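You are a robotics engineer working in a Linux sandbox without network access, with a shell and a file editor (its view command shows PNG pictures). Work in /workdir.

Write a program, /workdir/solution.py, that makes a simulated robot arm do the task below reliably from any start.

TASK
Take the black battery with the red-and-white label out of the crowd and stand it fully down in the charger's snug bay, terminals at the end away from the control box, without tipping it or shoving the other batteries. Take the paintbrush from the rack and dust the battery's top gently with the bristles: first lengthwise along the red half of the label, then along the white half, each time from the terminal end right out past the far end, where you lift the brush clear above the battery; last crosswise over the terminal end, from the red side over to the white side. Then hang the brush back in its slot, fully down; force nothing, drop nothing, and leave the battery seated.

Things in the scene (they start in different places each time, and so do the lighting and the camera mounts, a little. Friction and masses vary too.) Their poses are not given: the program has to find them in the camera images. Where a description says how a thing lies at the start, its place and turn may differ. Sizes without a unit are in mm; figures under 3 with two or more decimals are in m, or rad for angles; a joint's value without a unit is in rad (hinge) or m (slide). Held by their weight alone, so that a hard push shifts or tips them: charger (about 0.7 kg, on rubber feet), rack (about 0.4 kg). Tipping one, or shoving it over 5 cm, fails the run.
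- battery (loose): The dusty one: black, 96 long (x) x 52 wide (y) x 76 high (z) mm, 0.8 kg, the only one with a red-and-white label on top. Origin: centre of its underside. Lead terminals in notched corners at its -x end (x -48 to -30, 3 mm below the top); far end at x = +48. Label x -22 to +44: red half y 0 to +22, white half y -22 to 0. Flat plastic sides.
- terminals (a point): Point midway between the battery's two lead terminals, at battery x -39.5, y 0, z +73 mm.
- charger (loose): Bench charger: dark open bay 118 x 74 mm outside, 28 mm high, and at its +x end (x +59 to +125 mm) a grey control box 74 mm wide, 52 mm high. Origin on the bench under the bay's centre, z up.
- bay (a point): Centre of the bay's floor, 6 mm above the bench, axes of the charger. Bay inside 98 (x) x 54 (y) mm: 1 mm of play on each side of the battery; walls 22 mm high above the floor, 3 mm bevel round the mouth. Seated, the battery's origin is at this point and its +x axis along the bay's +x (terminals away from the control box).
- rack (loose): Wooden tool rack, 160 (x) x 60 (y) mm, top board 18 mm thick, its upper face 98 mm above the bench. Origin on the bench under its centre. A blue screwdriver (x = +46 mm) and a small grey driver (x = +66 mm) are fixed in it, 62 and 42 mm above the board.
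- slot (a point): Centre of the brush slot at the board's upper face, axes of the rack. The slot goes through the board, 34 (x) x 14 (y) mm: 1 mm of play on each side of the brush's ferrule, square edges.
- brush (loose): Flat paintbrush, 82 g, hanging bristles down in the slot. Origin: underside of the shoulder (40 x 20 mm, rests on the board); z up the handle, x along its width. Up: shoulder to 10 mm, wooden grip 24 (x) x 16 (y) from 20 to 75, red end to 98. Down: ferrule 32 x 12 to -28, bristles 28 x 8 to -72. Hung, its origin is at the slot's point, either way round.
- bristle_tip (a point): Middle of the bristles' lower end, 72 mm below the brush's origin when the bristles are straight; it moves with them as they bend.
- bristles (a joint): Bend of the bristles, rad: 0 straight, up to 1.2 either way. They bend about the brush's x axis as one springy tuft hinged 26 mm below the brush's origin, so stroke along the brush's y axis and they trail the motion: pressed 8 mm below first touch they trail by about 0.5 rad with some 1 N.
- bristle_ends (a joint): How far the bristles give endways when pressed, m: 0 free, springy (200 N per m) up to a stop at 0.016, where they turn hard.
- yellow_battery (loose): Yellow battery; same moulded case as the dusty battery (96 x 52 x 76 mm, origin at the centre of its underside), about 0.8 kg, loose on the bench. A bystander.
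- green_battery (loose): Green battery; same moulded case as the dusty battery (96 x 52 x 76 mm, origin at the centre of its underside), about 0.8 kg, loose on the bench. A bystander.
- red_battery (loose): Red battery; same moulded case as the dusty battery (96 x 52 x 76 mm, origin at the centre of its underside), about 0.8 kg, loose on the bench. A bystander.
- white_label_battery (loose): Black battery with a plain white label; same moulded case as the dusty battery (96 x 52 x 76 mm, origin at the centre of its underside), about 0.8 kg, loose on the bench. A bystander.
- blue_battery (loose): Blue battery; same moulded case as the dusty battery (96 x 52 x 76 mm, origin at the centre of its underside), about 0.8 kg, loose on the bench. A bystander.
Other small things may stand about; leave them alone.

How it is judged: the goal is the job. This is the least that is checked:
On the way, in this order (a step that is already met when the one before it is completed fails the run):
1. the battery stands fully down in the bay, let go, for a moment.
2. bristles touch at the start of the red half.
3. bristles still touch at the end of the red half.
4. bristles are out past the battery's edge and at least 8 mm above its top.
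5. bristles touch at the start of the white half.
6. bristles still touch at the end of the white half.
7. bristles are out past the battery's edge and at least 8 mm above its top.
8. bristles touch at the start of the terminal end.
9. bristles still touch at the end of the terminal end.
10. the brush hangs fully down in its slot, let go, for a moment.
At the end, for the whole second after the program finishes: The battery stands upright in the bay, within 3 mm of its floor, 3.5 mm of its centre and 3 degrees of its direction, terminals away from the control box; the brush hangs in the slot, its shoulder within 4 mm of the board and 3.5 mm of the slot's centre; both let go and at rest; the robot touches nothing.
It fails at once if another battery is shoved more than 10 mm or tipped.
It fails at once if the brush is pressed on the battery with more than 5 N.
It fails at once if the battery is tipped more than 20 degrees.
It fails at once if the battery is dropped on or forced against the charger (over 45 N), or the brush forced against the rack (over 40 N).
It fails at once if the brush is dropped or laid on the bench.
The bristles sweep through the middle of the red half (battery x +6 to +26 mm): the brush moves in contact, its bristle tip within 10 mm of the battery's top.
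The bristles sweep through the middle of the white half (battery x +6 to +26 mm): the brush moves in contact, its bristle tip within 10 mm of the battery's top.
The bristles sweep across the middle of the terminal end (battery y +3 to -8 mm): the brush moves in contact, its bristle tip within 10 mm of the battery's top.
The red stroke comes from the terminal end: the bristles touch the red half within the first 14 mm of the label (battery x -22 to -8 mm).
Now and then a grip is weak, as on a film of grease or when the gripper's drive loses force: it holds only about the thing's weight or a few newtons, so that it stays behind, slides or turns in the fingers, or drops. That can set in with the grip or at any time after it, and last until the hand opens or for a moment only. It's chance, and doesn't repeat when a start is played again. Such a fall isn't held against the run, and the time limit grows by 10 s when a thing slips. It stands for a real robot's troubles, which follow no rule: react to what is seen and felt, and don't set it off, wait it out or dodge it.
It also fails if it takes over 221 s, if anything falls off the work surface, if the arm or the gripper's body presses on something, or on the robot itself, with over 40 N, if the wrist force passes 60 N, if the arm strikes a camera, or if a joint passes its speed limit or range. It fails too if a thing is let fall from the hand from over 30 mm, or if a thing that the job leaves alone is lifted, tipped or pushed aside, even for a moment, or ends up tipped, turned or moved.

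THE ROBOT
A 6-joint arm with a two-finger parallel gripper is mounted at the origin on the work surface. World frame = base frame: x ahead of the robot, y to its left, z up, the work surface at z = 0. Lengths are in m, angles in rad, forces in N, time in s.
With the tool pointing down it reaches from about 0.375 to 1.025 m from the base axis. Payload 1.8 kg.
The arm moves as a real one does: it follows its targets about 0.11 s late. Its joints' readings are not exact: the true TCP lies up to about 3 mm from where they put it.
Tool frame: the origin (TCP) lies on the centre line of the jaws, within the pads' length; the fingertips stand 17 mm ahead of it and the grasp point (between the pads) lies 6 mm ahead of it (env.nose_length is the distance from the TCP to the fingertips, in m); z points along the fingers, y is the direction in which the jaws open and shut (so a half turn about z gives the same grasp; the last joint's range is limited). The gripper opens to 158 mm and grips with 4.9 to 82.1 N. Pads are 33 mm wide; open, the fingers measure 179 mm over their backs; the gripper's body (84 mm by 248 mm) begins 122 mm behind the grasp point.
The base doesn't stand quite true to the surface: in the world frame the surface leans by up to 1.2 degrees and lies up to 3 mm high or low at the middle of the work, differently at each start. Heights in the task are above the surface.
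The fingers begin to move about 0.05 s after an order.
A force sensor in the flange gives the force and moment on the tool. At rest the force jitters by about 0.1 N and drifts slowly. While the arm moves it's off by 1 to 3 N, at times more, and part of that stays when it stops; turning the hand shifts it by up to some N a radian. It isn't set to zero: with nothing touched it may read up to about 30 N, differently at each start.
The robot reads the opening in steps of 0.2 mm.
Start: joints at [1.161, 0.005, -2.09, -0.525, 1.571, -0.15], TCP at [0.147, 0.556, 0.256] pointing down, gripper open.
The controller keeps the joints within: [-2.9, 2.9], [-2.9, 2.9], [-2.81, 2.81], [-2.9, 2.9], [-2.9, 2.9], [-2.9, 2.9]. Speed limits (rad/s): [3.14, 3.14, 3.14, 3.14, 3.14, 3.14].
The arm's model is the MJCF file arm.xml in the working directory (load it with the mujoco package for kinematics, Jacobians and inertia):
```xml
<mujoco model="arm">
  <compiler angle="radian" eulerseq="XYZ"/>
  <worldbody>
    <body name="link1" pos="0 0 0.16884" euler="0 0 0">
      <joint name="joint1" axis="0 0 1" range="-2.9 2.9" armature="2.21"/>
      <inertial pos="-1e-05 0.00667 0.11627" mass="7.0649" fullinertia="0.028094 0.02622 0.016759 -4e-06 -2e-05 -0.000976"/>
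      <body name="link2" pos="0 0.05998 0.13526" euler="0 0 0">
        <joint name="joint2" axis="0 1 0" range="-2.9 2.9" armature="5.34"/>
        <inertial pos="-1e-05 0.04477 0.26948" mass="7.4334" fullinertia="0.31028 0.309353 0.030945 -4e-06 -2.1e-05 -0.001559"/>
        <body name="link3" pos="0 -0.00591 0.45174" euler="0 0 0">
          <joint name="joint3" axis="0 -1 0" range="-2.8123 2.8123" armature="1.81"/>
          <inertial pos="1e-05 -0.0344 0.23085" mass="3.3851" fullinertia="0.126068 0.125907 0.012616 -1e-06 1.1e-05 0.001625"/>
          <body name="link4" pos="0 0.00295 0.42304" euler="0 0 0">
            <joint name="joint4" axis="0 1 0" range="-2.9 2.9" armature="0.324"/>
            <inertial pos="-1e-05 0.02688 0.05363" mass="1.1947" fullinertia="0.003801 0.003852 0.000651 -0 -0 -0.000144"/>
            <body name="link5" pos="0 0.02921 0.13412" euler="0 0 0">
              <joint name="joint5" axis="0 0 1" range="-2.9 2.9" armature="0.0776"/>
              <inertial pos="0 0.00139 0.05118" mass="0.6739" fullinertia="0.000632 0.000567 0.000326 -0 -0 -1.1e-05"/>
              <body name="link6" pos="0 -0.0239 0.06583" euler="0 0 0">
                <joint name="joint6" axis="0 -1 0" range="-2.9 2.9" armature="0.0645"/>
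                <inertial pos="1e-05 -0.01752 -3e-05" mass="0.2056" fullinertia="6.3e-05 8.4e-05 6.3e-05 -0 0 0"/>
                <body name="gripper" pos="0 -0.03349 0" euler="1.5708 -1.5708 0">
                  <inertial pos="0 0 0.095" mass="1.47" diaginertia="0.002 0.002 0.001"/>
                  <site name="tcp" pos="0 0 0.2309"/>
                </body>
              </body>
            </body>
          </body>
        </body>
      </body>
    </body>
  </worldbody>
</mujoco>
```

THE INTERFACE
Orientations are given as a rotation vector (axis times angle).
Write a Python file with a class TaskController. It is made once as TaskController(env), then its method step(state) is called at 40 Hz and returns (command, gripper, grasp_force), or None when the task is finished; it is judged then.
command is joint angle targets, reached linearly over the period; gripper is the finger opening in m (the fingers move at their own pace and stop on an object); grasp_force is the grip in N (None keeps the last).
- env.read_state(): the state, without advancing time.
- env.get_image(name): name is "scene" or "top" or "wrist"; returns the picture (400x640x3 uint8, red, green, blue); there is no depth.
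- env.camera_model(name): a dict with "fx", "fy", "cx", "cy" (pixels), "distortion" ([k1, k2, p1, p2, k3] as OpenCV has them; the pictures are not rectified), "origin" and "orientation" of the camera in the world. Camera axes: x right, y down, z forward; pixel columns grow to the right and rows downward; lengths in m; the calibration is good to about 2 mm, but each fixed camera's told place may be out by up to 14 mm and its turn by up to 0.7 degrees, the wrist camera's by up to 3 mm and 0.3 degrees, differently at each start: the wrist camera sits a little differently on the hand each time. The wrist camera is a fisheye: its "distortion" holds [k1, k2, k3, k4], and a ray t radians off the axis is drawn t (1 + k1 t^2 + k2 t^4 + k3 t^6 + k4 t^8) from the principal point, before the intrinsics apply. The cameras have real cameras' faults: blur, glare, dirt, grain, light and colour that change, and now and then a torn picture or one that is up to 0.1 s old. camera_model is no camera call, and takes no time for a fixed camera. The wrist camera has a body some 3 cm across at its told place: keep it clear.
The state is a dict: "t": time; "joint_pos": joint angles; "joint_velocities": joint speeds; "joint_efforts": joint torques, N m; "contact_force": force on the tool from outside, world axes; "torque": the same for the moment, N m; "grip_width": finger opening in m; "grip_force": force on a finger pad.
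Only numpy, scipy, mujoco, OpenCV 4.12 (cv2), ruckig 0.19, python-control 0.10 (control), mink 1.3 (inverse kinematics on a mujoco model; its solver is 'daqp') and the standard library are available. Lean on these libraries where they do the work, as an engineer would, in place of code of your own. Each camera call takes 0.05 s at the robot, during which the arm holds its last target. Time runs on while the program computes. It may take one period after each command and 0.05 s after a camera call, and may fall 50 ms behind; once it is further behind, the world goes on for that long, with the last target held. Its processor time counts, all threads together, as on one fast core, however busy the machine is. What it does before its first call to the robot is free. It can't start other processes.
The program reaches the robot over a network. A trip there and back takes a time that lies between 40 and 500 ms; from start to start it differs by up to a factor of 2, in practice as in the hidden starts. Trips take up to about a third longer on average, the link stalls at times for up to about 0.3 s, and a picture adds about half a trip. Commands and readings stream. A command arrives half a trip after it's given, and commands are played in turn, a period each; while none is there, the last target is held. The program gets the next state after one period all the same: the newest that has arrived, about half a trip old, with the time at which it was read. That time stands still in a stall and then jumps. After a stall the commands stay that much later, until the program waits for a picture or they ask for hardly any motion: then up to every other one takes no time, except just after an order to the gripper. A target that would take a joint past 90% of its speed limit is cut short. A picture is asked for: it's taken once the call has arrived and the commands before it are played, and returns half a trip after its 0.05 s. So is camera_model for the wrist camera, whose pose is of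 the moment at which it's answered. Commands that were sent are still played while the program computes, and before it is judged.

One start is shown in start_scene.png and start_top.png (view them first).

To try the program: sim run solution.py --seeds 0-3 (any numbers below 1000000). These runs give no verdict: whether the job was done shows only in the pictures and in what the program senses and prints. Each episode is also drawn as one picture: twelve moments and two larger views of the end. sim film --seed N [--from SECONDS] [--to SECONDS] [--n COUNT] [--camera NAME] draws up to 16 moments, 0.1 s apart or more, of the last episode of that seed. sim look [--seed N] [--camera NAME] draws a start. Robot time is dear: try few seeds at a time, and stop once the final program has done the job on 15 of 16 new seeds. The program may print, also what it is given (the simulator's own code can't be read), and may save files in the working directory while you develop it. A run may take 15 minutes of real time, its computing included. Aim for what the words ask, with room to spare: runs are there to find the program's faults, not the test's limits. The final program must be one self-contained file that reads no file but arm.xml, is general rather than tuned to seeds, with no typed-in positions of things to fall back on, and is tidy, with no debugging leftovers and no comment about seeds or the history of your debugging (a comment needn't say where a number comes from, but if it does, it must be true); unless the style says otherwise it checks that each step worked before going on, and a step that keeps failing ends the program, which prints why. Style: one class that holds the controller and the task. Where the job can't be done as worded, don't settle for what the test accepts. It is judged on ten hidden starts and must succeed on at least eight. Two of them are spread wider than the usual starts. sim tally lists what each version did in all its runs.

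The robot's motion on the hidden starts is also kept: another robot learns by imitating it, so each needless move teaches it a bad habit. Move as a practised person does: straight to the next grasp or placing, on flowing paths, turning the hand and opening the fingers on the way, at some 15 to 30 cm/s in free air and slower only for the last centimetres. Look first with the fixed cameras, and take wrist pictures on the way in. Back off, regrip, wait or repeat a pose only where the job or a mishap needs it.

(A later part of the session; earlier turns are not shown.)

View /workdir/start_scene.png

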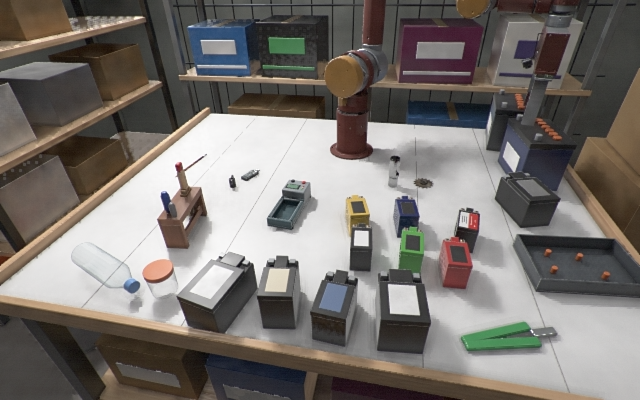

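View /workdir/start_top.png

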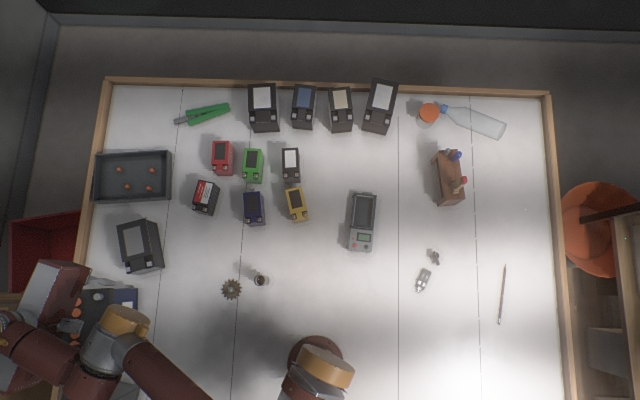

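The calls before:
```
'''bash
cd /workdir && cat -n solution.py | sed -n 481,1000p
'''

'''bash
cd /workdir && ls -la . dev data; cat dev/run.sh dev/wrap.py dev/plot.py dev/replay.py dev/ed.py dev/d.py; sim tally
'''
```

```text
   481	
   482	    def pin(self, view):
   483	        """Place the roughly known things that lie well inside a wrist picture."""
   484	        frames = self.frames()
   485	        view.from_bench = np.linalg.inv(frames['camera']) @ frames['bench']
   486	        self.arrange(frames, self.width)
   487	        for name in [name for name in LAYERS if name in self.rough]:
   488	            z, x0, x1, y0, y1, _ = LAYERS[name][0]
   489	            grid = itertools.product(np.linspace(x0, x1, 6), np.linspace(y0, y1, 5), [z])
   490	            if self.in_sight(frames, carry(frames[name], np.array(list(grid)) * MM)).mean() < 0.65:
   491	                continue
   492	            pose = self.local(name)
   493	            first = self.rough == set(LAYERS)
   494	            (score, *place, yaw), = match(view, name, pose[:2], 0.04 if first else 0.024,
   495	                                          pose[5] + np.array([-3, 0, 3]) * DEG, 2)
   496	            if score > 0.5:
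   497	                # The fixed camera's error is much the same for all things.
   498	                error = place - pose[:2]
   499	                for other in self.rough if first else [name]:
   500	                    self.local(other)[:2] += error
   501	                pose[5] = yaw
   502	                self.rough.remove(name)
   503	
   504	    def find_edges(self, view, frames, name, reach):
   505	        """Search up to `reach` pixels across each visible edge point of a thing for its colour step."""
   506	        rows, eye = edge_points(name, self.parent[name] == 'hand'), frames['camera'][:3, 3]
   507	        to_camera = np.linalg.inv(frames['camera'])
   508	        points, along = carry(frames[name], rows[:, :3]), rows[:, 3:6] @ frames[name][:3, :3].T
   509	        distance = np.linalg.norm(points - eye, axis=1)
   510	        across = np.cross(points - eye, along)
   511	        across *= (distance / view.lens['fx'] / np.linalg.norm(across, axis=1))[:, None]
   512	        probes = np.array([-4, -1.8, -0.15, 0.15, 1.8, 4])[:, None]
   513	        box, depth = self.cast(eye, points[:, None] + across[:, None] * probes)
   514	        colour = self.box_colour[box]
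   515	        pixel, ahead, beside = project(
   516	            view.lens, carry(to_camera, np.array([points, points + along * MM, points + across])))
   517	        stretch = np.linalg.norm(ahead - pixel, axis=1, keepdims=True)
   518	        tangent = (ahead - pixel) / (stretch + 1e-9)
   519	        normal = tangent[:, ::-1] * [1, -1]
   520	        normal *= np.sign(np.sum(normal * (beside - pixel), axis=1, keepdims=True))
   521	        contrast = PALETTE[colour[:, 3]] - PALETTE[colour[:, 2]]
   522	        size = np.linalg.norm(contrast, axis=1, keepdims=True)
   523	        use = ((size[:, 0] > 50) & (colour[:, 1] == colour[:, 2]) & (colour[:, 3] == colour[:, 4])
   524	               & ~np.isin(colour, NO_EDGES).any(1) & (np.abs(depth[:, 2:4].min(1) - distance) < 0.003)
   525	               & (stretch[:, 0] > 0.08) & (pixel > 8).all(1) & (pixel < [632, HAND_ROW]).all(1))
   526	        if not use.any():
   527	            return None
   528	        rows, pixel, tangent, normal = rows[use], pixel[use], tangent[use], normal[use]
   529	        colour = colour[use, 2:4]
   530	        offsets = np.arange(-reach - 3, reach + 3.01, 0.5)
   531	        line = pixel[:, None] + normal[:, None] * offsets[:, None]
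   532	        light = sum(sample(view.light, line + tangent[:, None] * k) for k in (-1, 0, 1)) / 3
   533	        slope = 2 * gaussian_filter1d(np.einsum('nsc,nc->ns', light, contrast[use] / size[use]),
   534	                                      2, axis=1, order=1)
   535	        inner, offsets = slope[:, 1:-1], offsets[1:-1]
   536	        peak = (inner > slope[:, :-2]) & (inner >= slope[:, 2:]) & (np.abs(offsets) <= reach)
   537	        best = np.argmax(inner * peak * (1 - 0.5 * (offsets / reach) ** 2), axis=1)
   538	        each = np.arange(len(best))
   539	        before, top, after = (slope[each, best + k] for k in range(3))
   540	        found = peak[each, best] & (top > 2)
   541	        offset = offsets[best] + found * 0.25 * (before - after) / np.minimum(before - 2 * top + after, -1e-6)
   542	        # An overexposed side spills over the edge.
   543	        ends = sample(view.image, line[each, best + 1][:, None] + normal[:, None] * [[-3], [3]]).min(2)
   544	        offset += 0.6 * np.diff(np.clip((ends - 225) / 30, 0, 1))[:, 0]
   545	        # The points of one edge share most of their error, which shadows make larger against the bench.
   546	        _, edge, count = np.unique(rows[:, 6], return_inverse=True, return_counts=True)
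   547	        shared = np.where(colour.min(1) == 0, 0.4 if name == 'rack' else 0.8, 0.35)
   548	        return dict(point=rows[:, :3], normal=normal, target=pixel + normal * offset[:, None], found=found,
   549	                    variance=shared ** 2 * count[edge] + (8 / np.maximum(top, 1)) ** 2,
   550	                    owner=np.full(len(rows), FRAMES.index(name)), edge=rows[:, 6],
   551	                    pair=np.sort(colour) @ [len(COLOURS), 1], side=np.sign(colour[:, 1] - colour[:, 0]))
   552	
   553	    def fit(self, view, names, reaches=(6, 3, 2.5)):
   554	        """Update the filter from a wrist picture. Returns the share of each thing's edges that fit.
   555	
   556	        Blur and overexposure shift the border between two colours toward one of them, so each pair
   557	        of colours on each thing gets an offset of its own.
   558	        """
   559	        prior_mean, information = self.mean.copy(), np.linalg.inv(self.covariance)
   560	        size = self.mean.size
   561	        for reach in reaches:
   562	            frames = self.frames()
   563	            self.arrange(frames, self.width)
   564	            seen = {name: edges for name in names if (edges := self.find_edges(view, frames, name, reach))}
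   565	            if not seen:
   566	                return dict.fromkeys(THINGS, 0.0)
   567	            nudged = self.nudged()
   568	            to_camera = np.linalg.inv(nudged['camera'])
   569	            for name, edges in seen.items():
   570	                T = (to_camera @ nudged[name])[:, :3]
   571	                points = np.c_[edges['point'], np.ones(len(edges['point']))]
   572	                pixels = project(view.lens, points @ T[0].T + NUDGE * np.eye(4, 3, -1)[:, None])
   573	                miss = np.sum((pixels - edges['target']) * edges['normal'], axis=-1)
   574	                by_entry = ((miss[1:] - miss[0]).T[:, :, None] * points[:, None]).reshape(-1, 12)
   575	                edges.update(miss=miss[0], jacobian=by_entry @ (T[1:] - T[0]).reshape(size, 12).T / NUDGE ** 2)
   576	            edges = SimpleNamespace(**{key: np.concatenate([e[key] for e in seen.values()]) for key in edges})
   577	            kinds, kind = np.unique(edges.owner * len(COLOURS) ** 2 + edges.pair, return_inverse=True)
   578	            jacobian = np.c_[edges.jacobian, np.eye(len(kinds))[kind] * edges.side[:, None]]
   579	            prior = np.eye(jacobian.shape[1]) / 0.5 ** 2
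   580	            prior[:size, :size] = information
   581	            pull, miss = prior[:, :size] @ (self.mean - prior_mean).ravel(), edges.miss
   582	            for scale in np.geomspace(reach, 0.7, 5):
   583	                weight = edges.found / edges.variance / (1 + (miss / scale) ** 2) ** 1.5
   584	                hessian = prior + jacobian.T @ (jacobian * weight[:, None])
   585	                change = -np.linalg.solve(hessian, pull + jacobian.T @ (weight * edges.miss))
   586	                miss = edges.miss + jacobian @ change
   587	            self.mean += change[:size].reshape(-1, 6)
   588	        self.covariance = np.linalg.inv(hessian)[:size, :size]
   589	        fits = edges.found & (np.abs(miss) < 1)
   590	        owned = {name: edges.owner == FRAMES.index(name) for name in THINGS}
   591	        return {name: fits[mine].sum() / max(mine.sum(), 20) for name, mine in owned.items()}
   592	
   593	    def wrist_view(self):
   594	        image = self.env.get_image('wrist').astype(np.float32)
   595	        self.sense(self.env.read_state())
   596	        self.view = SimpleNamespace(image=image, light=255 * (image / 255) ** 2.2, lens=self.wrist_lens)
   597	        return self.view
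   598	
   599	    def belief(self):
   600	        return self.mean.copy(), self.covariance.copy(), set(self.rough)
   601	
   602	    def restore(self, belief):
   603	        self.mean, self.covariance, self.rough = (part.copy() for part in belief)
   604	
   605	    def refine(self, view):
   606	        """Fit the scene to a wrist picture, allowing for a held battery having slid or turned."""
   607	        self.assume('sway', 0, (0.5, 0.5, 0.5, 0.1, 0.1, 0.1))
   608	        for name in THINGS:
   609	            if self.parent[name] == 'bench':
   610	                self.loosen(name, (1.5, 1.5, 0, 0, 0, 0.5))
   611	        self.pin(view)
   612	        names = [name for name in LAYERS if name not in self.rough]
   613	        before, height = self.belief(), self.local('battery')[2]
   614	        quality = self.fit(view, names)
   615	        if self.parent['battery'] == 'hand' and (
   616	                quality['battery'] < 0.7 or abs(self.local('battery')[2] - height) > 4 * MM):
   617	            fits = []
   618	            for slide in np.arange(0, 25, 6) * MM:
   619	                self.restore(before)
   620	                self.local('battery')[2] -= slide
   621	                self.loosen('battery', (4, 0, 5, *((4, 0) if self.held_width > 0.07 else (0, 4)), 0))
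   622	                fits.append((self.fit(view, names), self.belief()))
   623	            quality, belief = max(fits, key=lambda fit: fit[0]['battery'])
   624	            self.restore(belief)
   625	        return quality
   626	
   627	    def look(self, *needed):
   628	        """Refine the scene from a wrist picture in which the needed things must be seen well."""
   629	        yield from self.wait(0.25)
   630	        for _ in range(TRIES):
   631	            before = self.belief()
   632	            view = self.wrist_view()
   633	            if self.lost() and 'hand' in self.parent.values():
   634	                return
   635	            quality = self.refine(view)
   636	            worst = min(needed, key=quality.get)
   637	            if quality[worst] > 0.45:
   638	                return
   639	            self.restore(before)
   640	            yield from self.wait(0.1)
   641	        raise RuntimeError(f'cannot make out the {worst} from close by')
   642	
   643	    def brush_slide(self):
   644	        """How far below its believed place the last wrist picture shows the brush's red end."""
   645	        frames = self.frames()
   646	        to_camera = np.linalg.inv(frames['camera']) @ frames['brush']
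   647	        slides = np.arange(-16, 75, 0.5) * MM
   648	        rim = RED_RIM * [-np.sign(np.linalg.inv(to_camera)[0, 3]), 1, 1]
   649	        points = rim + slides[:, None] * [0, 0, -1] + np.array([-1.5, 0, 1.5])[:, None, None] * [0, MM, 0]
   650	        pixels = project(self.wrist_lens, carry(to_camera, points))
   651	        inner, outer = (sum(sample(self.view.image, pixels + [0, side * k]).mean(0) for k in (1, 2, 3)) / 3
   652	                        for side in (-1, 1))
   653	        inner, outer = ((colour[:, 0] - colour[:, 1]) / (colour[:, 0] + 30) for colour in (inner, outer))
   654	        border = (inner - outer) * (pixels[1, :, 1] < HAND_ROW + 8)
   655	        if border.max() < 0.1:
   656	            return None
   657	        peak = np.flatnonzero(border > 0.8 * border.max())
   658	        peak = peak[peak < peak[0] + 12]
   659	        return np.average(slides[peak], weights=border[peak])
   660	
   661	    def find_fallen_battery(self):
   662	        """Search the wrist picture for the battery standing near where it left the fingers."""
   663	        near = self.local('battery')[:2].copy()
   664	        for _ in range(TRIES):
   665	            view, frames, places = self.wrist_view(), self.frames(), []
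   666	            for height in np.array([0, 14, 28]) * MM:
   667	                view.from_bench = np.linalg.inv(frames['camera']) @ frames['bench'] @ shift(z=height)
   668	                place, = match(view, 'battery', near, 0.1, np.arange(0, 360, 12) * DEG, 4)
   669	                place, = match(view, 'battery', place[1:3], 0.006, place[3] + np.arange(-8, 9, 2) * DEG, 2)
   670	                places.append((*place, height))
   671	            score, x, y, yaw, height = max(places)
   672	            if score > 0.65:
   673	                self.assume('battery', (x, y, height, 0, 0, yaw), (4, 4, 10, 5, 5, 3))
   674	                self.fit(view, ['battery'])
   675	                pose = self.local('battery').copy()
   676	                if pose[2] < 10 * MM and np.linalg.norm(pose[:2] - self.local('charger')[:2]) > 0.05:
   677	                    self.assume('battery', pose * [1, 1, 0, 0, 0, 1], (4, 4, 0.4, 0.1, 0.1, 3))
   678	                return
   679	            yield from self.wait(0.2)
   680	        raise RuntimeError('the battery slipped out of the grip and is not standing upright')
   681	
   682	    # ---------------------------------------------------------------- motion
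   683	
   684	    def wait(self, seconds):
   685	        for _ in range(round(seconds / PERIOD)):
   686	            yield
   687	
   688	    @staticmethod
   689	    def wrist_angle(T):
   690	        """Angle of the last joint with the hand upright at T."""
   691	        base = np.arctan2(T[1, 3], T[0, 3]) - np.arcsin(0.0623 / np.hypot(T[0, 3], T[1, 3]))
   692	        return wrap(base - np.arctan2(T[1, 0], T[0, 0]))
   693	
   694	    def goal(self, T):
   695	        """Pose of a hand transform, with the yaw wound so that the last joint stays in range."""
   696	        pose = pose_of(T)
   697	        direction = np.arctan2(pose[1], pose[0]) - self.wrist_angle(T)
   698	        pose[5] = direction + wrap(pose[5] - direction)
   699	        return pose
   700	
   701	    def path(self, legs):
   702	        """Poses along legs (hand transform, speed, blend)."""
   703	        return blended(self.pose, [(self.goal(T), speed, blend) for T, speed, blend in legs])
   704	
   705	    def move(self, *legs, stop=lambda: False):
   706	        """Flow through the legs. Returns False if `stop` cut the move short."""
   707	        path = self.path(legs)
   708	        for tick, self.pose in enumerate(path):
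   709	            yield
   710	            if stop():
   711	                speed = extent(path[tick] - path[max(tick - 1, 0)]) / PERIOD
   712	                for at in tick + np.cumsum(np.linspace(1, 0, int(speed / 1.2 / PERIOD) + 2)[1:-1]):
   713	                    self.pose = np.array([np.interp(at, np.arange(len(path)), axis) for axis in path.T])
   714	                    yield
< truncated lines 235-266 >
... return T @ np.linalg.inv(matrix(self.local(name)))
   747	
   748	    def close_on(self, name, size, grip):
   749	        """Grip a thing. Returns whether the fingers hold it firmly."""
   750	        self.opening, self.grip = 0.0, grip
   751	        widths = deque(maxlen=3)
   752	        for _ in range(round(1.5 / PERIOD)):
   753	            yield
   754	            widths.append(self.width)
   755	            if self.state['grip_force'] > 0.6 * grip and np.ptp(widths) < 0.5 * MM:
   756	                break
   757	        else:
   758	            return False
   759	        if abs(self.width - size) > 3 * MM:
   760	            return False
   761	        self.held_width, self.lost_at = self.width, None
   762	        self.attach(name)
   763	        return True
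   764	
   765	    def attach(self, name):
   766	        """The pads centre and square a thing: only its place along them and its turn between them stay."""
   767	        self.reparent(name, 'hand')
   768	        quarter = round(self.local(name)[5] / (np.pi / 2))
   769	        squared = np.array([1, 4 if quarter % 2 else 3, 5])
   770	        self.local(name)[squared] = 0, 0, quarter * np.pi / 2
   771	        entries = 6 * FRAMES.index(name) + squared
   772	        self.covariance[entries, :] = self.covariance[:, entries] = 0
   773	        self.loosen(name, (0.3, 0.1, 0.6, 0.1, 0.1, 0.1))
   774	
   775	    def open_to(self, opening):
   776	        self.opening = opening
   777	        for _ in range(round(2.0 / PERIOD)):
   778	            yield
   779	            if self.width > opening - 4 * MM:
   780	                return
   781	        raise RuntimeError('the fingers do not open')
   782	
   783	    def lost(self):
   784	        return self.lost_at is not None
   785	
   786	    def bumped(self):
   787	        return self.wrench[2] > 8
   788	
   789	    def lower(self, name, seat, stages, limit, approach=()):
   790	        """Lower the held thing onto `seat` through stages (height above it, speed) until it presses
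   791	        with `limit` newtons. Returns the height at which it did, or None if it never did."""
   792	        path = self.path([*approach, *((self.to_put(name, seat @ shift(z=z)), speed, RAMP / 2 * speed)
   793	                                       for z, speed in stages)])
   794	        near = self.to_put(name, seat @ shift(z=stages[0][0]))[2, 3]
   795	        tick = 0
   796	        for _ in range(len(path) + round(2.0 / PERIOD)):
   797	            # A stalled link must not let the commands run far ahead of what has been felt.
   798	            felt = path[max(tick - 20, 0), 2]
   799	            if felt > near or self.hand[2, 3] < felt + 0.3 * MM or tick < 20:
   800	                tick = min(tick + 1, len(path) - 1)
   801	            self.pose = path[tick].copy()
   802	            yield
   803	            if self.lost() or self.hand[2, 3] < path[-1, 2] + 0.5 * MM:
   804	                break
   805	            if self.wrench[2] > (limit if self.hand[2, 3] < near else 8) or np.hypot(*self.wrench[:2]) > 12:
   806	                self.pose[:3] = self.hand[:3, 3]
   807	                return (np.linalg.inv(seat) @ self.where(name))[2, 3]
   808	        return None
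   809	
   810	    def ease_off(self, name, scale, depth=0.0):
   811	        """Take the load off a held thing that has caught on an edge. Returns the side that pressed,
   812	        in units of `scale`, for the thing's section at z = depth."""
   813	        section = self.where(name) @ shift(z=depth)
   814	        lever = (self.hand @ shift(z=FLANGE))[:3, 3] - section[:3, 3]
   815	        readings = [self.wrench]
   816	        for _ in self.move((shift(z=2 * MM) @ matrix(self.pose), 0.02, 0)):
   817	            yield
   818	            readings.append(self.wrench)
   819	        for _ in self.wait(1.5):
   820	            if self.wrench[2] < 2:
   821	                break
   822	            self.pose[2] += 3 * MM * PERIOD
   823	            yield
   824	            readings.append(self.wrench)
   825	        readings = np.array(readings)
   826	        wrench = np.average(readings, axis=0, weights=np.maximum(readings[:, 2], 0.1) ** 2)
   827	        force, moment = np.array([wrench[:3], wrench[3:] + np.cross(lever, wrench[:3])]) @ section[:3, :3]
   828	        if np.hypot(*force[:2]) > 0.8 * force[2]:
   829	            return -force[:2] / np.hypot(*force[:2])  # A wall, which pushes away from itself.
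   830	        return np.linalg.lstsq(np.cross(np.eye(2, 3), force).T, moment)[0] / scale
   831	
   832	    # ---------------------------------------------------------------- the task
   833	
   834	    def job(self):
   835	        self.wrist_lens = self.env.camera_model('wrist')
   836	        self.sense(self.env.read_state())
   837	        self.told_mount = np.linalg.inv(self.hand) @ camera_pose(self.wrist_lens)
   838	        self.assume('brush', SLOT, (0.5, 0.5, 0.1, 0.1, 0.1, 0.5), 'rack')
   839	        for _ in range(TRIES):
   840	            missing = [name for name in self.survey(list(LAYERS)) if name not in BYSTANDERS]
   841	            if not missing:
   842	                break
   843	        else:
   844	            raise RuntimeError(f'cannot find the {missing[0]}')
   845	        for _ in range(TRIES):
   846	            if (yield from self.take_battery()) and (yield from self.seat_battery()):
   847	                break
   848	        else:
   849	            raise RuntimeError('the battery keeps slipping or cannot be gripped')
   850	        for _ in range(TRIES):
   851	            if (yield from self.take_brush()):
   852	                dusted = yield from self.dust()
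   853	                if (yield from self.hang_brush()) and dusted:
   854	                    break
   855	        else:
   856	            raise RuntimeError('the brush keeps slipping or does not reach the battery')
   857	        yield from self.move((matrix(self.pose) @ shift(z=0.085), FREE_SPEED, 0))
   858	
   859	    def plan_grasp(self):
   860	        """Best way to grip the battery, as (quarter turns, size between the pads).
   861	
   862	        The last joint cannot always follow a side grip through the turn from the crowd to the bay,
   863	        and the gripper's body may then meet the brush, so a grip across the ends is preferred.
   864	        """
   865	        options = []
   866	        for quarter in range(4):
   867	            size = (96 if quarter % 2 else 52) * MM
   868	            grasp = shift(z=BATTERY_GRASP, yaw=quarter * np.pi / 2)
   869	            pick, put = self.where('battery') @ grasp, self.where('charger') @ matrix(BAY) @ grasp
   870	            room = min(self.clearance(pick, size + 0.014, ['battery']),
   871	                       self.clearance(put, size + 0.014, ['battery', 'charger']))
   872	            if room > 0 and max(abs(self.wrist_angle(pick)), abs(self.wrist_angle(put))) < WRIST_RANGE:
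   873	                cramped = max(0, 1 - room / 0.003) + (quarter % 2 in self.blocked)
   874	                turn = abs(self.goal(pick)[5] - self.pose[5])
   875	                options.append((20 * cramped + 4 * (quarter % 2 == 0) + turn, quarter, size))
   876	        if not options:
   877	            raise RuntimeError('there is no room to grip the battery')
   878	        return min(options)[1:]
   879	
   880	    def obstructed(self, hand, width):
   881	        """Whether the last wrist picture shows something dark and unknown where the fingertips go."""
   882	        frames = self.frames()
   883	        self.arrange(frames, self.width)
   884	        grey = self.view.image.mean(2)
   885	        for side in (-1, 1):
   886	            tips = itertools.product(np.linspace(-17, 17, 9), side * (width / MM / 2 + np.array([5, 10])), [-17])
   887	            points = carry(hand, np.array(list(tips)) * MM)
   888	            shade = sample(grey, project(self.wrist_lens, carry(np.linalg.inv(frames['camera']), points))[None])[0]
   889	            unknown = self.in_sight(frames, points) & (self.cast(frames['camera'][:3, 3], points)[0] < 0)
   890	            if np.mean(unknown & (shade < 0.4 * np.percentile(grey[:HAND_ROW], 80))) > 0.25:
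   891	                return True
   892	        return False
   893	
   894	    def take_battery(self):
   895	        """Grip the battery where it stands. Returns whether that worked."""
   896	        plan = self.plan_grasp()
   897	        for _ in range(TRIES):
   898	            quarter, size = plan
   899	            grasp = shift(z=BATTERY_GRASP, yaw=quarter * np.pi / 2)
   900	            self.opening = size + 0.014
   901	            hover = self.clear_above(shift(z=0.085) @ self.where('battery') @ grasp, self.opening)
   902	            yield from self.move(*self.route(hover, self.opening))
   903	            yield from self.look('battery')
   904	            if self.obstructed(self.where('battery') @ grasp, self.opening):
   905	                self.blocked.add(quarter % 2)
   906	            plan = self.plan_grasp()
   907	            if plan == (quarter, size):
   908	                break
   909	        self.tare()
   910	        grasp = self.where('battery') @ grasp
   911	        if not (yield from self.move((grasp @ shift(z=0.04), NEAR_SPEED, 0.02), (grasp, GENTLE_SPEED, 0),
   912	                                     stop=self.bumped)):
   913	            self.blocked.add(quarter % 2)
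   914	            return False
   915	        if (yield from self.close_on('battery', size, 60.0)):
   916	            return True
   917	        yield from self.open_to(size + 0.014)
   918	        return False
   919	
   920	    def seat_battery(self):
   921	        """Carry the battery to the bay and stand it there. Returns False if it must be taken again."""
   922	        for _ in range(TRIES):
   923	            # Stop short of the bay, so that the camera sees it past the battery.
   924	            above = self.to_put('battery', self.where('charger') @ matrix(BAY) @ shift(z=0.1))
   925	            hover = self.clear_above(above @ shift(x=-0.06 if self.held_width > 0.07 else -0.09), self.held_width)
   926	            yield from self.move(*self.route(hover, self.held_width, floor=above[2, 3] - 0.005), stop=self.lost)
   927	            if not self.lost():
   928	                yield from self.look('battery', 'charger')
   929	            if not self.lost() and (yield from self.insert_battery()):
   930	                self.settle('battery', 'charger', BAY)
   931	                yield from self.open_to(self.held_width + 0.012)
   932	                return True
   933	            if self.lost():
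   934	                return (yield from self.recover_battery())
   935	        raise RuntimeError('the battery does not go down into the bay')
   936	
   937	    def insert_battery(self):
   938	        self.tare()
   939	        seat = shift(*-BAY_BIAS * self.hand[:3, 0]) @ self.where('charger') @ matrix(BAY)
   940	        # The last millimetres sideways are made slowly: a joint that overshoots stays stuck there.
   941	        above = self.to_put('battery', seat @ shift(z=0.04)) @ shift(x=-0.005)
   942	        approach = [*self.route(above, self.held_width)[:-1], (above, NEAR_SPEED, 0.02)]
   943	        # Slowest where the battery may meet something: on the bevel and on the floor.
   944	        stages = [(0.0235, 0.03), (0.0165, 0.005), (0.004, 0.022), (-0.008, 0.005)]
   945	        for _ in range(6):
   946	            height = yield from self.lower('battery', seat, stages, 4.5, approach)
   947	            print('battery height', height, self.wrench)
   948	            if height is None or height < 0.006:
   949	                return height is not None
   950	            # The higher on the bevel it caught, the further it must move from the side that pressed.
   951	            side = yield from self.ease_off('battery', (0.034, 0.012))
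   952	            print('side', side)
   953	            step = np.clip(height - 0.018, 0.8 * MM, 1.6 * MM)
   954	            seat = seat @ shift(*-step * np.sign(side) * (np.abs(side) > min(1, 0.9 * np.abs(side).max())))
   955	            approach = []
   956	            stages = [(height + 1.5 * MM, 0.01), (height - 2 * MM, 0.005),
   957	                      *(stage for stage in stages if stage[0] < height - 2 * MM)]
   958	        return False
   959	
   960	    def recover_battery(self):
   961	        """Find the battery after it has slipped out. Returns whether it fell right into its seat."""
   962	        x, y, *_, yaw = pose_of(np.linalg.inv(self.where('bench')) @ self.lost_at @ matrix(self.local('battery')))
   963	        self.assume('battery', (x, y, 0, 0, 0, yaw), (30, 30, 1, 1, 1, 20), 'bench')
   964	        self.opening = self.held_width + 0.014
   965	        hover = self.clear_above(shift(x, y, 0.19, self.pose[5]) @ shift(x=-0.03), self.opening)
   966	        yield from self.move(*self.route(hover, self.opening))
   967	        yield from self.wait(0.25)
   968	        yield from self.find_fallen_battery()
   969	        self.rough.add('charger')
   970	        self.loosen('charger', (5, 5, 0, 0, 0, 3))
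   971	        self.refine(self.view)
   972	        error = np.abs(self.relative('battery', 'charger')[0] - BAY) / MM_DEG
   973	        if (error < (2.5, 2.5, 4, 3, 3, 2.5)).all():
   974	            self.assume('battery', BAY, (0.6, 0.6, 0.1, 0.1, 0.1, 0.5), 'charger')
   975	            return True
   976	        return False
   977	
   978	    def slot(self):
   979	        """The hung brush's frame, the way round that keeps the last joint near its middle."""
   980	        slot = self.where('rack') @ matrix(SLOT)
   981	        return slot if abs(self.wrist_angle(slot)) < np.pi / 2 else slot @ shift(yaw=np.pi)
   982	
   983	    def take_brush(self):
   984	        """Grip the hanging brush. Returns whether that worked."""
   985	        grasp = self.slot() @ shift(z=BRUSH_GRASP)
   986	        self.assume('brush', pose_of(np.linalg.inv(self.where('rack')) @ self.slot()),
   987	                    (0.4, 0.4, 0.1, 0.1, 0.1, 0.5), 'rack')
   988	        if np.linalg.norm(grasp[:3, 3] - self.pose[:3]) > 0.01:
   989	            start = self.pose[2]
   990	            for _ in self.move(*self.route(grasp @ shift(z=0.088), max(self.width, 0.04))):
   991	                if self.pose[2] > start + 0.06 or self.opening < 0.04:
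   992	                    self.opening = 0.04
   993	                yield
   994	            yield from self.look('rack')
   995	            if self.fell and abs(self.brush_slide() or 1) > 0.02:
   996	                raise RuntimeError('the brush slipped out of the grip and is not in its slot')
   997	            print('hung slide', self.brush_slide())
   998	            self.tare()
   999	            grasp = self.slot() @ shift(z=BRUSH_GRASP)
  1000	            if not (yield from self.move((grasp @ shift(z=0.03), NEAR_SPEED, 0.02), (grasp, GENTLE_SPEED, 0),
```

```text
.:
total 7540
drwxr-xr-x  7 agent agent    4096 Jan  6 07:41 .
drwxr-xr-x 23 root  root     4096 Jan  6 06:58 ..
drwxr-xr-x  3 agent agent    4096 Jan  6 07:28 .cache
drwxr-xr-x  3 agent agent    4096 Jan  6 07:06 .config
-rw-r--r--  1 agent agent    2087 Jan  1  1970 arm.xml
drwxr-xr-x  3 agent agent    4096 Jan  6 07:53 data
drwxr-xr-x  2 agent agent    4096 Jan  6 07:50 dev
-rw-r--r--  1 agent agent 3136347 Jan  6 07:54 m.png
-rw-r--r--  1 agent agent 3822936 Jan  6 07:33 m2.png
drwxr-xr-x  2 agent agent    4096 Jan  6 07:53 pics
-rw-r--r--  1 agent agent   57746 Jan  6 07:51 solution.py
-rw-r--r--  1 agent agent  359468 Jan  1  1970 start_scene.png
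-rw-r--r--  1 agent agent  301785 Jan  1  1970 start_top.png

data:
total 143068
drwxr-xr-x 3 agent agent     4096 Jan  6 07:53 .
drwxr-xr-x 7 agent agent     4096 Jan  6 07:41 ..
-rw-r--r-- 1 agent agent  3841652 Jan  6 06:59 f0.pkl
-rw-r--r-- 1 agent agent  3841652 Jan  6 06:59 f1.pkl
drwxr-xr-x 2 agent agent     4096 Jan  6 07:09 look
-rw-r--r-- 1 agent agent    31251 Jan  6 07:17 lookres.pkl
-rw-r--r-- 1 agent agent    35091 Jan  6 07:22 lookres2.pkl
-rw-r--r-- 1 agent agent 46093262 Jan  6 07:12 looks.pkl
-rw-r--r-- 1 agent agent    11221 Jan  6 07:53 out.txt
-rw-r--r-- 1 agent agent 12019623 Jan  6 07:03 probe1.pkl
-rw-r--r-- 1 agent agent   499758 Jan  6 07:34 probe2.pkl
-rw-r--r-- 1 agent agent  6950886 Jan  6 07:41 s1.pkl
-rw-r--r-- 1 agent agent  6097120 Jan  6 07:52 s10.pkl
-rw-r--r-- 1 agent agent  7859432 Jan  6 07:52 s11.pkl
-rw-r--r-- 1 agent agent  7886670 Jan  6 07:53 s12.pkl
-rw-r--r-- 1 agent agent  9690802 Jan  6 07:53 s13.pkl
-rw-r--r-- 1 agent agent  7836786 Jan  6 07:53 s14.pkl
-rw-r--r-- 1 agent agent  6963078 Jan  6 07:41 s2.pkl
-rw-r--r-- 1 agent agent  4303977 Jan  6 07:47 s3.pkl
-rw-r--r-- 1 agent agent  4312993 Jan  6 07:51 s4.pkl
-rw-r--r-- 1 agent agent  4325387 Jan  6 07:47 s5.pkl
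-rw-r--r-- 1 agent agent  4309583 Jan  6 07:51 s6.pkl
-rw-r--r-- 1 agent agent  8004798 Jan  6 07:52 s7.pkl
-rw-r--r-- 1 agent agent  1537436 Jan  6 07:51 s9.pkl

dev:
total 96
drwxr-xr-x 2 agent agent 4096 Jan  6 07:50 .
drwxr-xr-x 7 agent agent 4096 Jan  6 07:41 ..
-rw-r--r-- 1 agent agent 2756 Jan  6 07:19 a.py
-rw-r--r-- 1 agent agent  637 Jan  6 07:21 b.py
-rw-r--r-- 1 agent agent 1105 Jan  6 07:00 base.py
-rw-r--r-- 1 agent agent 2306 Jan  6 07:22 c.py
-rw-r--r-- 1 agent agent 1659 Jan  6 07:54 d.py
-rw-r--r-- 1 agent agent  375 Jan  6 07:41 ed.py
-rw-r--r-- 1 agent agent 8295 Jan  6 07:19 fit.py
-rw-r--r-- 1 agent agent 1484 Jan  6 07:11 looks.py
-rw-r--r-- 1 agent agent 6875 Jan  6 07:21 per.py
-rw-r--r-- 1 agent agent 1053 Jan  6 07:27 plot.py
-rw-r--r-- 1 agent agent  600 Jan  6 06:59 probe0.py
-rw-r--r-- 1 agent agent 2201 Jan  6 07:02 probe1.py
-rw-r--r-- 1 agent agent  775 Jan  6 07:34 probe2.py
-rw-r--r-- 1 agent agent 1258 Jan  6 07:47 probe3.py
-rw-r--r-- 1 agent agent 1648 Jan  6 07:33 replay.py
-rw-r--r-- 1 agent agent 1778 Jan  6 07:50 rp2.py
-rwxr-xr-x 1 agent agent  417 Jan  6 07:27 run.sh
-rw-r--r-- 1 agent agent 1116 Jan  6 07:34 sysid.py
-rw-r--r-- 1 agent agent 1592 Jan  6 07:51 wrap.py
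#!/bin/bash
cd /workdir; sim run ${2:-dev/wrap.py} --seeds $1 > data/out.txt 2>&1
python - <<'P'
import re,os
seed=None
for l in open('/workdir/data/out.txt'):
    m=re.match(r'seed (\d+):',l)
    if m: seed=m[1]
    m=re.search(r'TAG (\S+)',l)
    if m:
        f=f'/workdir/data/run_{m[1]}.pkl'
        if os.path.exists(f): os.rename(f,f'/workdir/data/s{seed}.pkl')
    elif 'printed:' not in l: print(l,end='')
P
import sys, pickle, time, numpy as np
sys.path.insert(0,'/workdir')
import solution as S
np.set_printoptions(precision=2,suppress=True,linewidth=170)
class Logged(S.TaskController):
    def __init__(s,env):
        super().__init__(env); s.q={}; s.log=[]; s.pics=[]; s.fixed=[]; s.tag=f'{time.time()%1e6:.4f}'; print('TAG',s.tag)
    def fixed_view(s,c):
        v=super().fixed_view(c); s.fixed.append((c,v.image.astype('u1'),v.lens)); return v
    def wrist_view(s):
        v=super().wrist_view(); s.pics.append(dict(im=v.image.astype('u1'),hand=s.hand.copy(),st=s.state,pre=(s.mean.copy(),s.covariance.copy(),dict(s.parent),set(s.rough)))); return v
    def fit(s,view,names,*a,**k):
        q=super().fit(view,names,*a,**k); s.pics[-1]['post']=(s.mean.copy(),s.covariance.copy(),dict(s.parent),set(s.rough)); s.q=q; return q
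    def look(s,*n,**k):
        ok=yield from super().look(*n,**k); L=lambda n:s.local(n)/S.MM_DEG
        print(f"  look t={s.state['t']:.1f}",*[f'{m} {s.q.get(m,0):.2f}' for m in n],'bench',L('bench')[2:5],*[f'{m} {L(m)}' for m in ('battery',) if s.parent[m]=='hand'])
    def step(s,st):
        try: r=super().step(st)
        except Exception:
            s.dump(); raise
        s.log.append(np.r_[st['t'],s.pose,S.pose_of(s.hand),s.wrench[:3],st['contact_force'],st['torque'],st['grip_width'],st['grip_force'],s.opening])
        if r is None: s.dump()
        return r
    def dump(s): pickle.dump(dict(log=np.array(s.log),pics=s.pics,fixed=s.fixed,lens=s.wrist_lens,mount=s.told_mount),open(f'/workdir/data/run_{s.tag}.pkl','wb'))
TaskController=Logged
import pickle,sys,numpy as np,matplotlib; matplotlib.use('Agg'); import matplotlib.pyplot as plt
d=pickle.load(open(f'/workdir/data/s{sys.argv[1]}.pkl','rb')); L=d['log']
if len(sys.argv)>2: L=L[(L[:,0]>float(sys.argv[2]))&(L[:,0]<float(sys.argv[3]))]
t=L[:,0]; f,a=plt.subplots(5,1,figsize=(18,12),sharex=True)
a[0].plot(t,L[:,3]*1e3,t,L[:,9]*1e3); a[0].set_ylabel('z')
from scipy.spatial import cKDTree
P=L[:,1:4]; dense=np.array([np.interp(np.arange(0,len(P),.02),np.arange(len(P)),c) for c in P.T]).T
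e=np.array([ (lambda w:L[i,7:10]-w[np.argmin(np.linalg.norm(w-L[i,7:10],axis=1))])(dense[max(0,i-25)*50:i*50+1]) for i in range(len(L))])
a[1].plot(t,e*1e3); a[1].set_ylim(-3,3); a[1].set_ylabel('path err')
a[2].plot(t,L[:,13:16]); a[2].set_ylabel('F'); a[3].plot(t,L[:,13:16]); a[3].set_ylim(-3,3)
a[4].plot(t,L[:,22]*1e3,t,L[:,23],t[1:],np.linalg.norm(np.diff(P,axis=0),axis=1)*4e3)
for x in a: x.grid()
for p in d['pics']:
    if t[0]<p['st']['t']<t[-1]: a[0].axvline(p['st']['t'],c='r')
plt.tight_layout(); plt.savefig('/workdir/m.png',dpi=90)
import sys,pickle,os,numpy as np,cv2
sys.path.insert(0,'/workdir'); os.chdir('/workdir')
import solution as S
from types import SimpleNamespace
np.set_printoptions(precision=2,suppress=True,linewidth=190)
def load(seed):
    d=pickle.load(open(f'/workdir/data/s{seed}.pkl','rb')); c=S.TaskController(None); c.told_mount=d['mount']; c.wrist_lens=d['lens']; return d,c
def setup(c,p,key='pre'):
    m,P,par,r=p[key]; c.mean,c.covariance,c.parent,c.rough=m.copy(),P.copy(),dict(par),set(r); c.hand=p['hand']; c.state=p['st']
    im=p['im'].astype('f4'); return SimpleNamespace(image=im,light=255*(im/255)**2.2,lens=c.wrist_lens)
def overlay(c,v,z=2):
    o=cv2.resize(v.image.astype('u1'),None,fx=z,fy=z,interpolation=cv2.INTER_CUBIC); F=c.frames(); c.arrange(F,c.width)
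    for n in S.THINGS:
        e=c.find_edges(v,F,n,3)
        if e:
            px=S.project(v.lens,S.carry(np.linalg.inv(F['camera'])@F[n],e['point'])); g=e['found']&(np.linalg.norm(px-e['target'],axis=1)<1.5)
            for p,k in zip(px,g): cv2.circle(o,tuple(((p+.5)*z*4-2).astype(int).tolist()),4,(255,255,0) if n in c.rough else (0,255,0) if k else (255,0,255),-1,cv2.LINE_AA,2)
    return o
def save(ims,cols,f='/workdir/m.png'):
    ims=ims+[ims[0]*0]*(-len(ims)%cols); cv2.imwrite(f,np.vstack([np.hstack(ims[i:i+cols]) for i in range(0,len(ims),cols)])[...,::-1])
if __name__=='__main__':
    d,c=load(sys.argv[1]); idx=list(map(int,sys.argv[2:])) or range(len(d['pics'])); o=[]
    for i in idx:
        p=d['pics'][i]; v=setup(c,p,'post' if 'post' in p else 'pre'); print(i,p['st']['t'],c.rough); o.append(overlay(c,v)[:580,140:1140])
    save(o,2,'/workdir/m2.png')
class Ed:
    def __init__(s,f='/workdir/solution.py'): s.f=f; s.s=open(f).read()
    def rep(s,a,b):
        assert s.s.count(a)==1,(s.s.count(a),a); s.s=s.s.replace(a,b)
    def between(s,a,b,new):
        assert s.s.count(a)==1,(s.s.count(a),a)
        i=s.s.index(a); j=s.s.index(b,i) if b else len(s.s); s.s=s.s[:i]+new+s.s[j:]
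    def save(s): open(s.f,'w').write(s.s)
from replay import *
from scipy.signal import find_peaks
class Env:
    def __init__(s,d): s.f={n:(im,l) for n,im,l in d['fixed']}
    def get_image(s,n): return s.f[n][0]
    def camera_model(s,n): return s.f[n][1]
def opts(c):
  for q in range(4):
    size=(.096 if q%2 else .052); g=S.shift(z=S.BATTERY_GRASP,yaw=q*np.pi/2); pick,put=c.where('battery')@g,c.where('charger')@S.matrix(S.BAY)@g
    print('  ',q,c.clearance(pick,size+.014,['battery']),c.clearance(put,size+.014,['battery','charger']),c.wrist_angle(pick),c.wrist_angle(put))
d,c=load(9); c.env=Env(d); c.hand=S.shift(.15,.55,.25,1.3); c.assume('brush',S.SLOT,(.5,.5,.1,.1,.1,.5),'rack'); print(c.survey(list(S.LAYERS)))
for n in S.LAYERS: print(n,c.local(n)/S.MM_DEG)
opts(c); top=d['fixed'][0][1]
d,c=load(13); o=[]
for i in (0,1):
    c.view=setup(c,d['pics'][i],'post'); print(S.pose_of(c.hand)/S.MM_DEG,c.local('battery')/S.MM_DEG); opts(c); print(c.obstructed(c.where('battery')@S.shift(z=.07,yaw=np.pi/2),.11)); o.append(overlay(c,c.view))
save(o+[cv2.resize(top,None,fx=2,fy=2)],2)
for s in (7,8,10,11,12,13,14):
  d,c=load(s); L=d['log']; g=L[:,23]; on=(L[:,24]==0)&(g>1); print('seed',s,'grip',np.unique((g[on]/5).round()*5,return_counts=True))
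  br=on&(L[:,22]<.02); i0=np.argmax(br)+2; M=S.matrix(L[i0,7:13]); base=L[i0-25:i0-12,13:16].mean(0); print('   force after close',(L[i0+3:i0+9,13:16].mean(0))@M[:3,:3])
  for i in find_peaks(L[:,15]*br,height=2.5,prominence=2,distance=20)[0]:
    r=(np.linalg.inv(M)@S.matrix(L[i-6,7:13]))[:3,3]*1e3; cm=(np.linalg.inv(M)@S.matrix(L[i-16,1:7]))[:3,3]*1e3
    if abs(r[:2]).max()<6: print('    ',L[i,0].round(1),r,'cmd',cm[:2],L[i,13:16])
version 1, dev/probe0.py: 2 runs, on seeds 0-1; peak wrist force 0 N, highest fall 0 mm, largest shift of a thing to be left alone 0 mm
version 2, dev/probe1.py: 1 runs, on seeds 1; peak wrist force 4 N, highest fall 0 mm, largest shift of a thing to be left alone 0 mm
version 3, dev/wrap.py: 1 runs, on seeds 1; peak wrist force 28 N, highest fall 29 mm, largest shift of a thing to be left alone 0 mm
version 4, dev/probe2.py: 1 runs, on seeds 2; peak wrist force 2 N, highest fall 0 mm, largest shift of a thing to be left alone 0 mm
version 5, dev/wrap.py: 1 runs, on seeds 1; peak wrist force 33 N, highest fall 0 mm, largest shift of a thing to be left alone 0 mm
version 6, dev/wrap.py: 4 runs, on seeds 1-2; peak wrist force 20 N, highest fall 0 mm, largest shift of a thing to be left alone 0 mm
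version 7, dev/wrap.py: 4 runs, on seeds 3-6; peak wrist force 25 N, highest fall 0 mm, largest shift of a thing to be left alone 0 mm
version 8, dev/probe3.py: 6 runs, on seeds 3-6; peak wrist force 23 N, highest fall 0 mm, largest shift of a thing to be left alone 0 mm
version 9, dev/wrap.py: 8 runs, on seeds 7-14; peak wrist force 34 N, highest fall 0 mm, largest shift of a thing to be left alone 0 mm
The program as it stands hasn't run.
```

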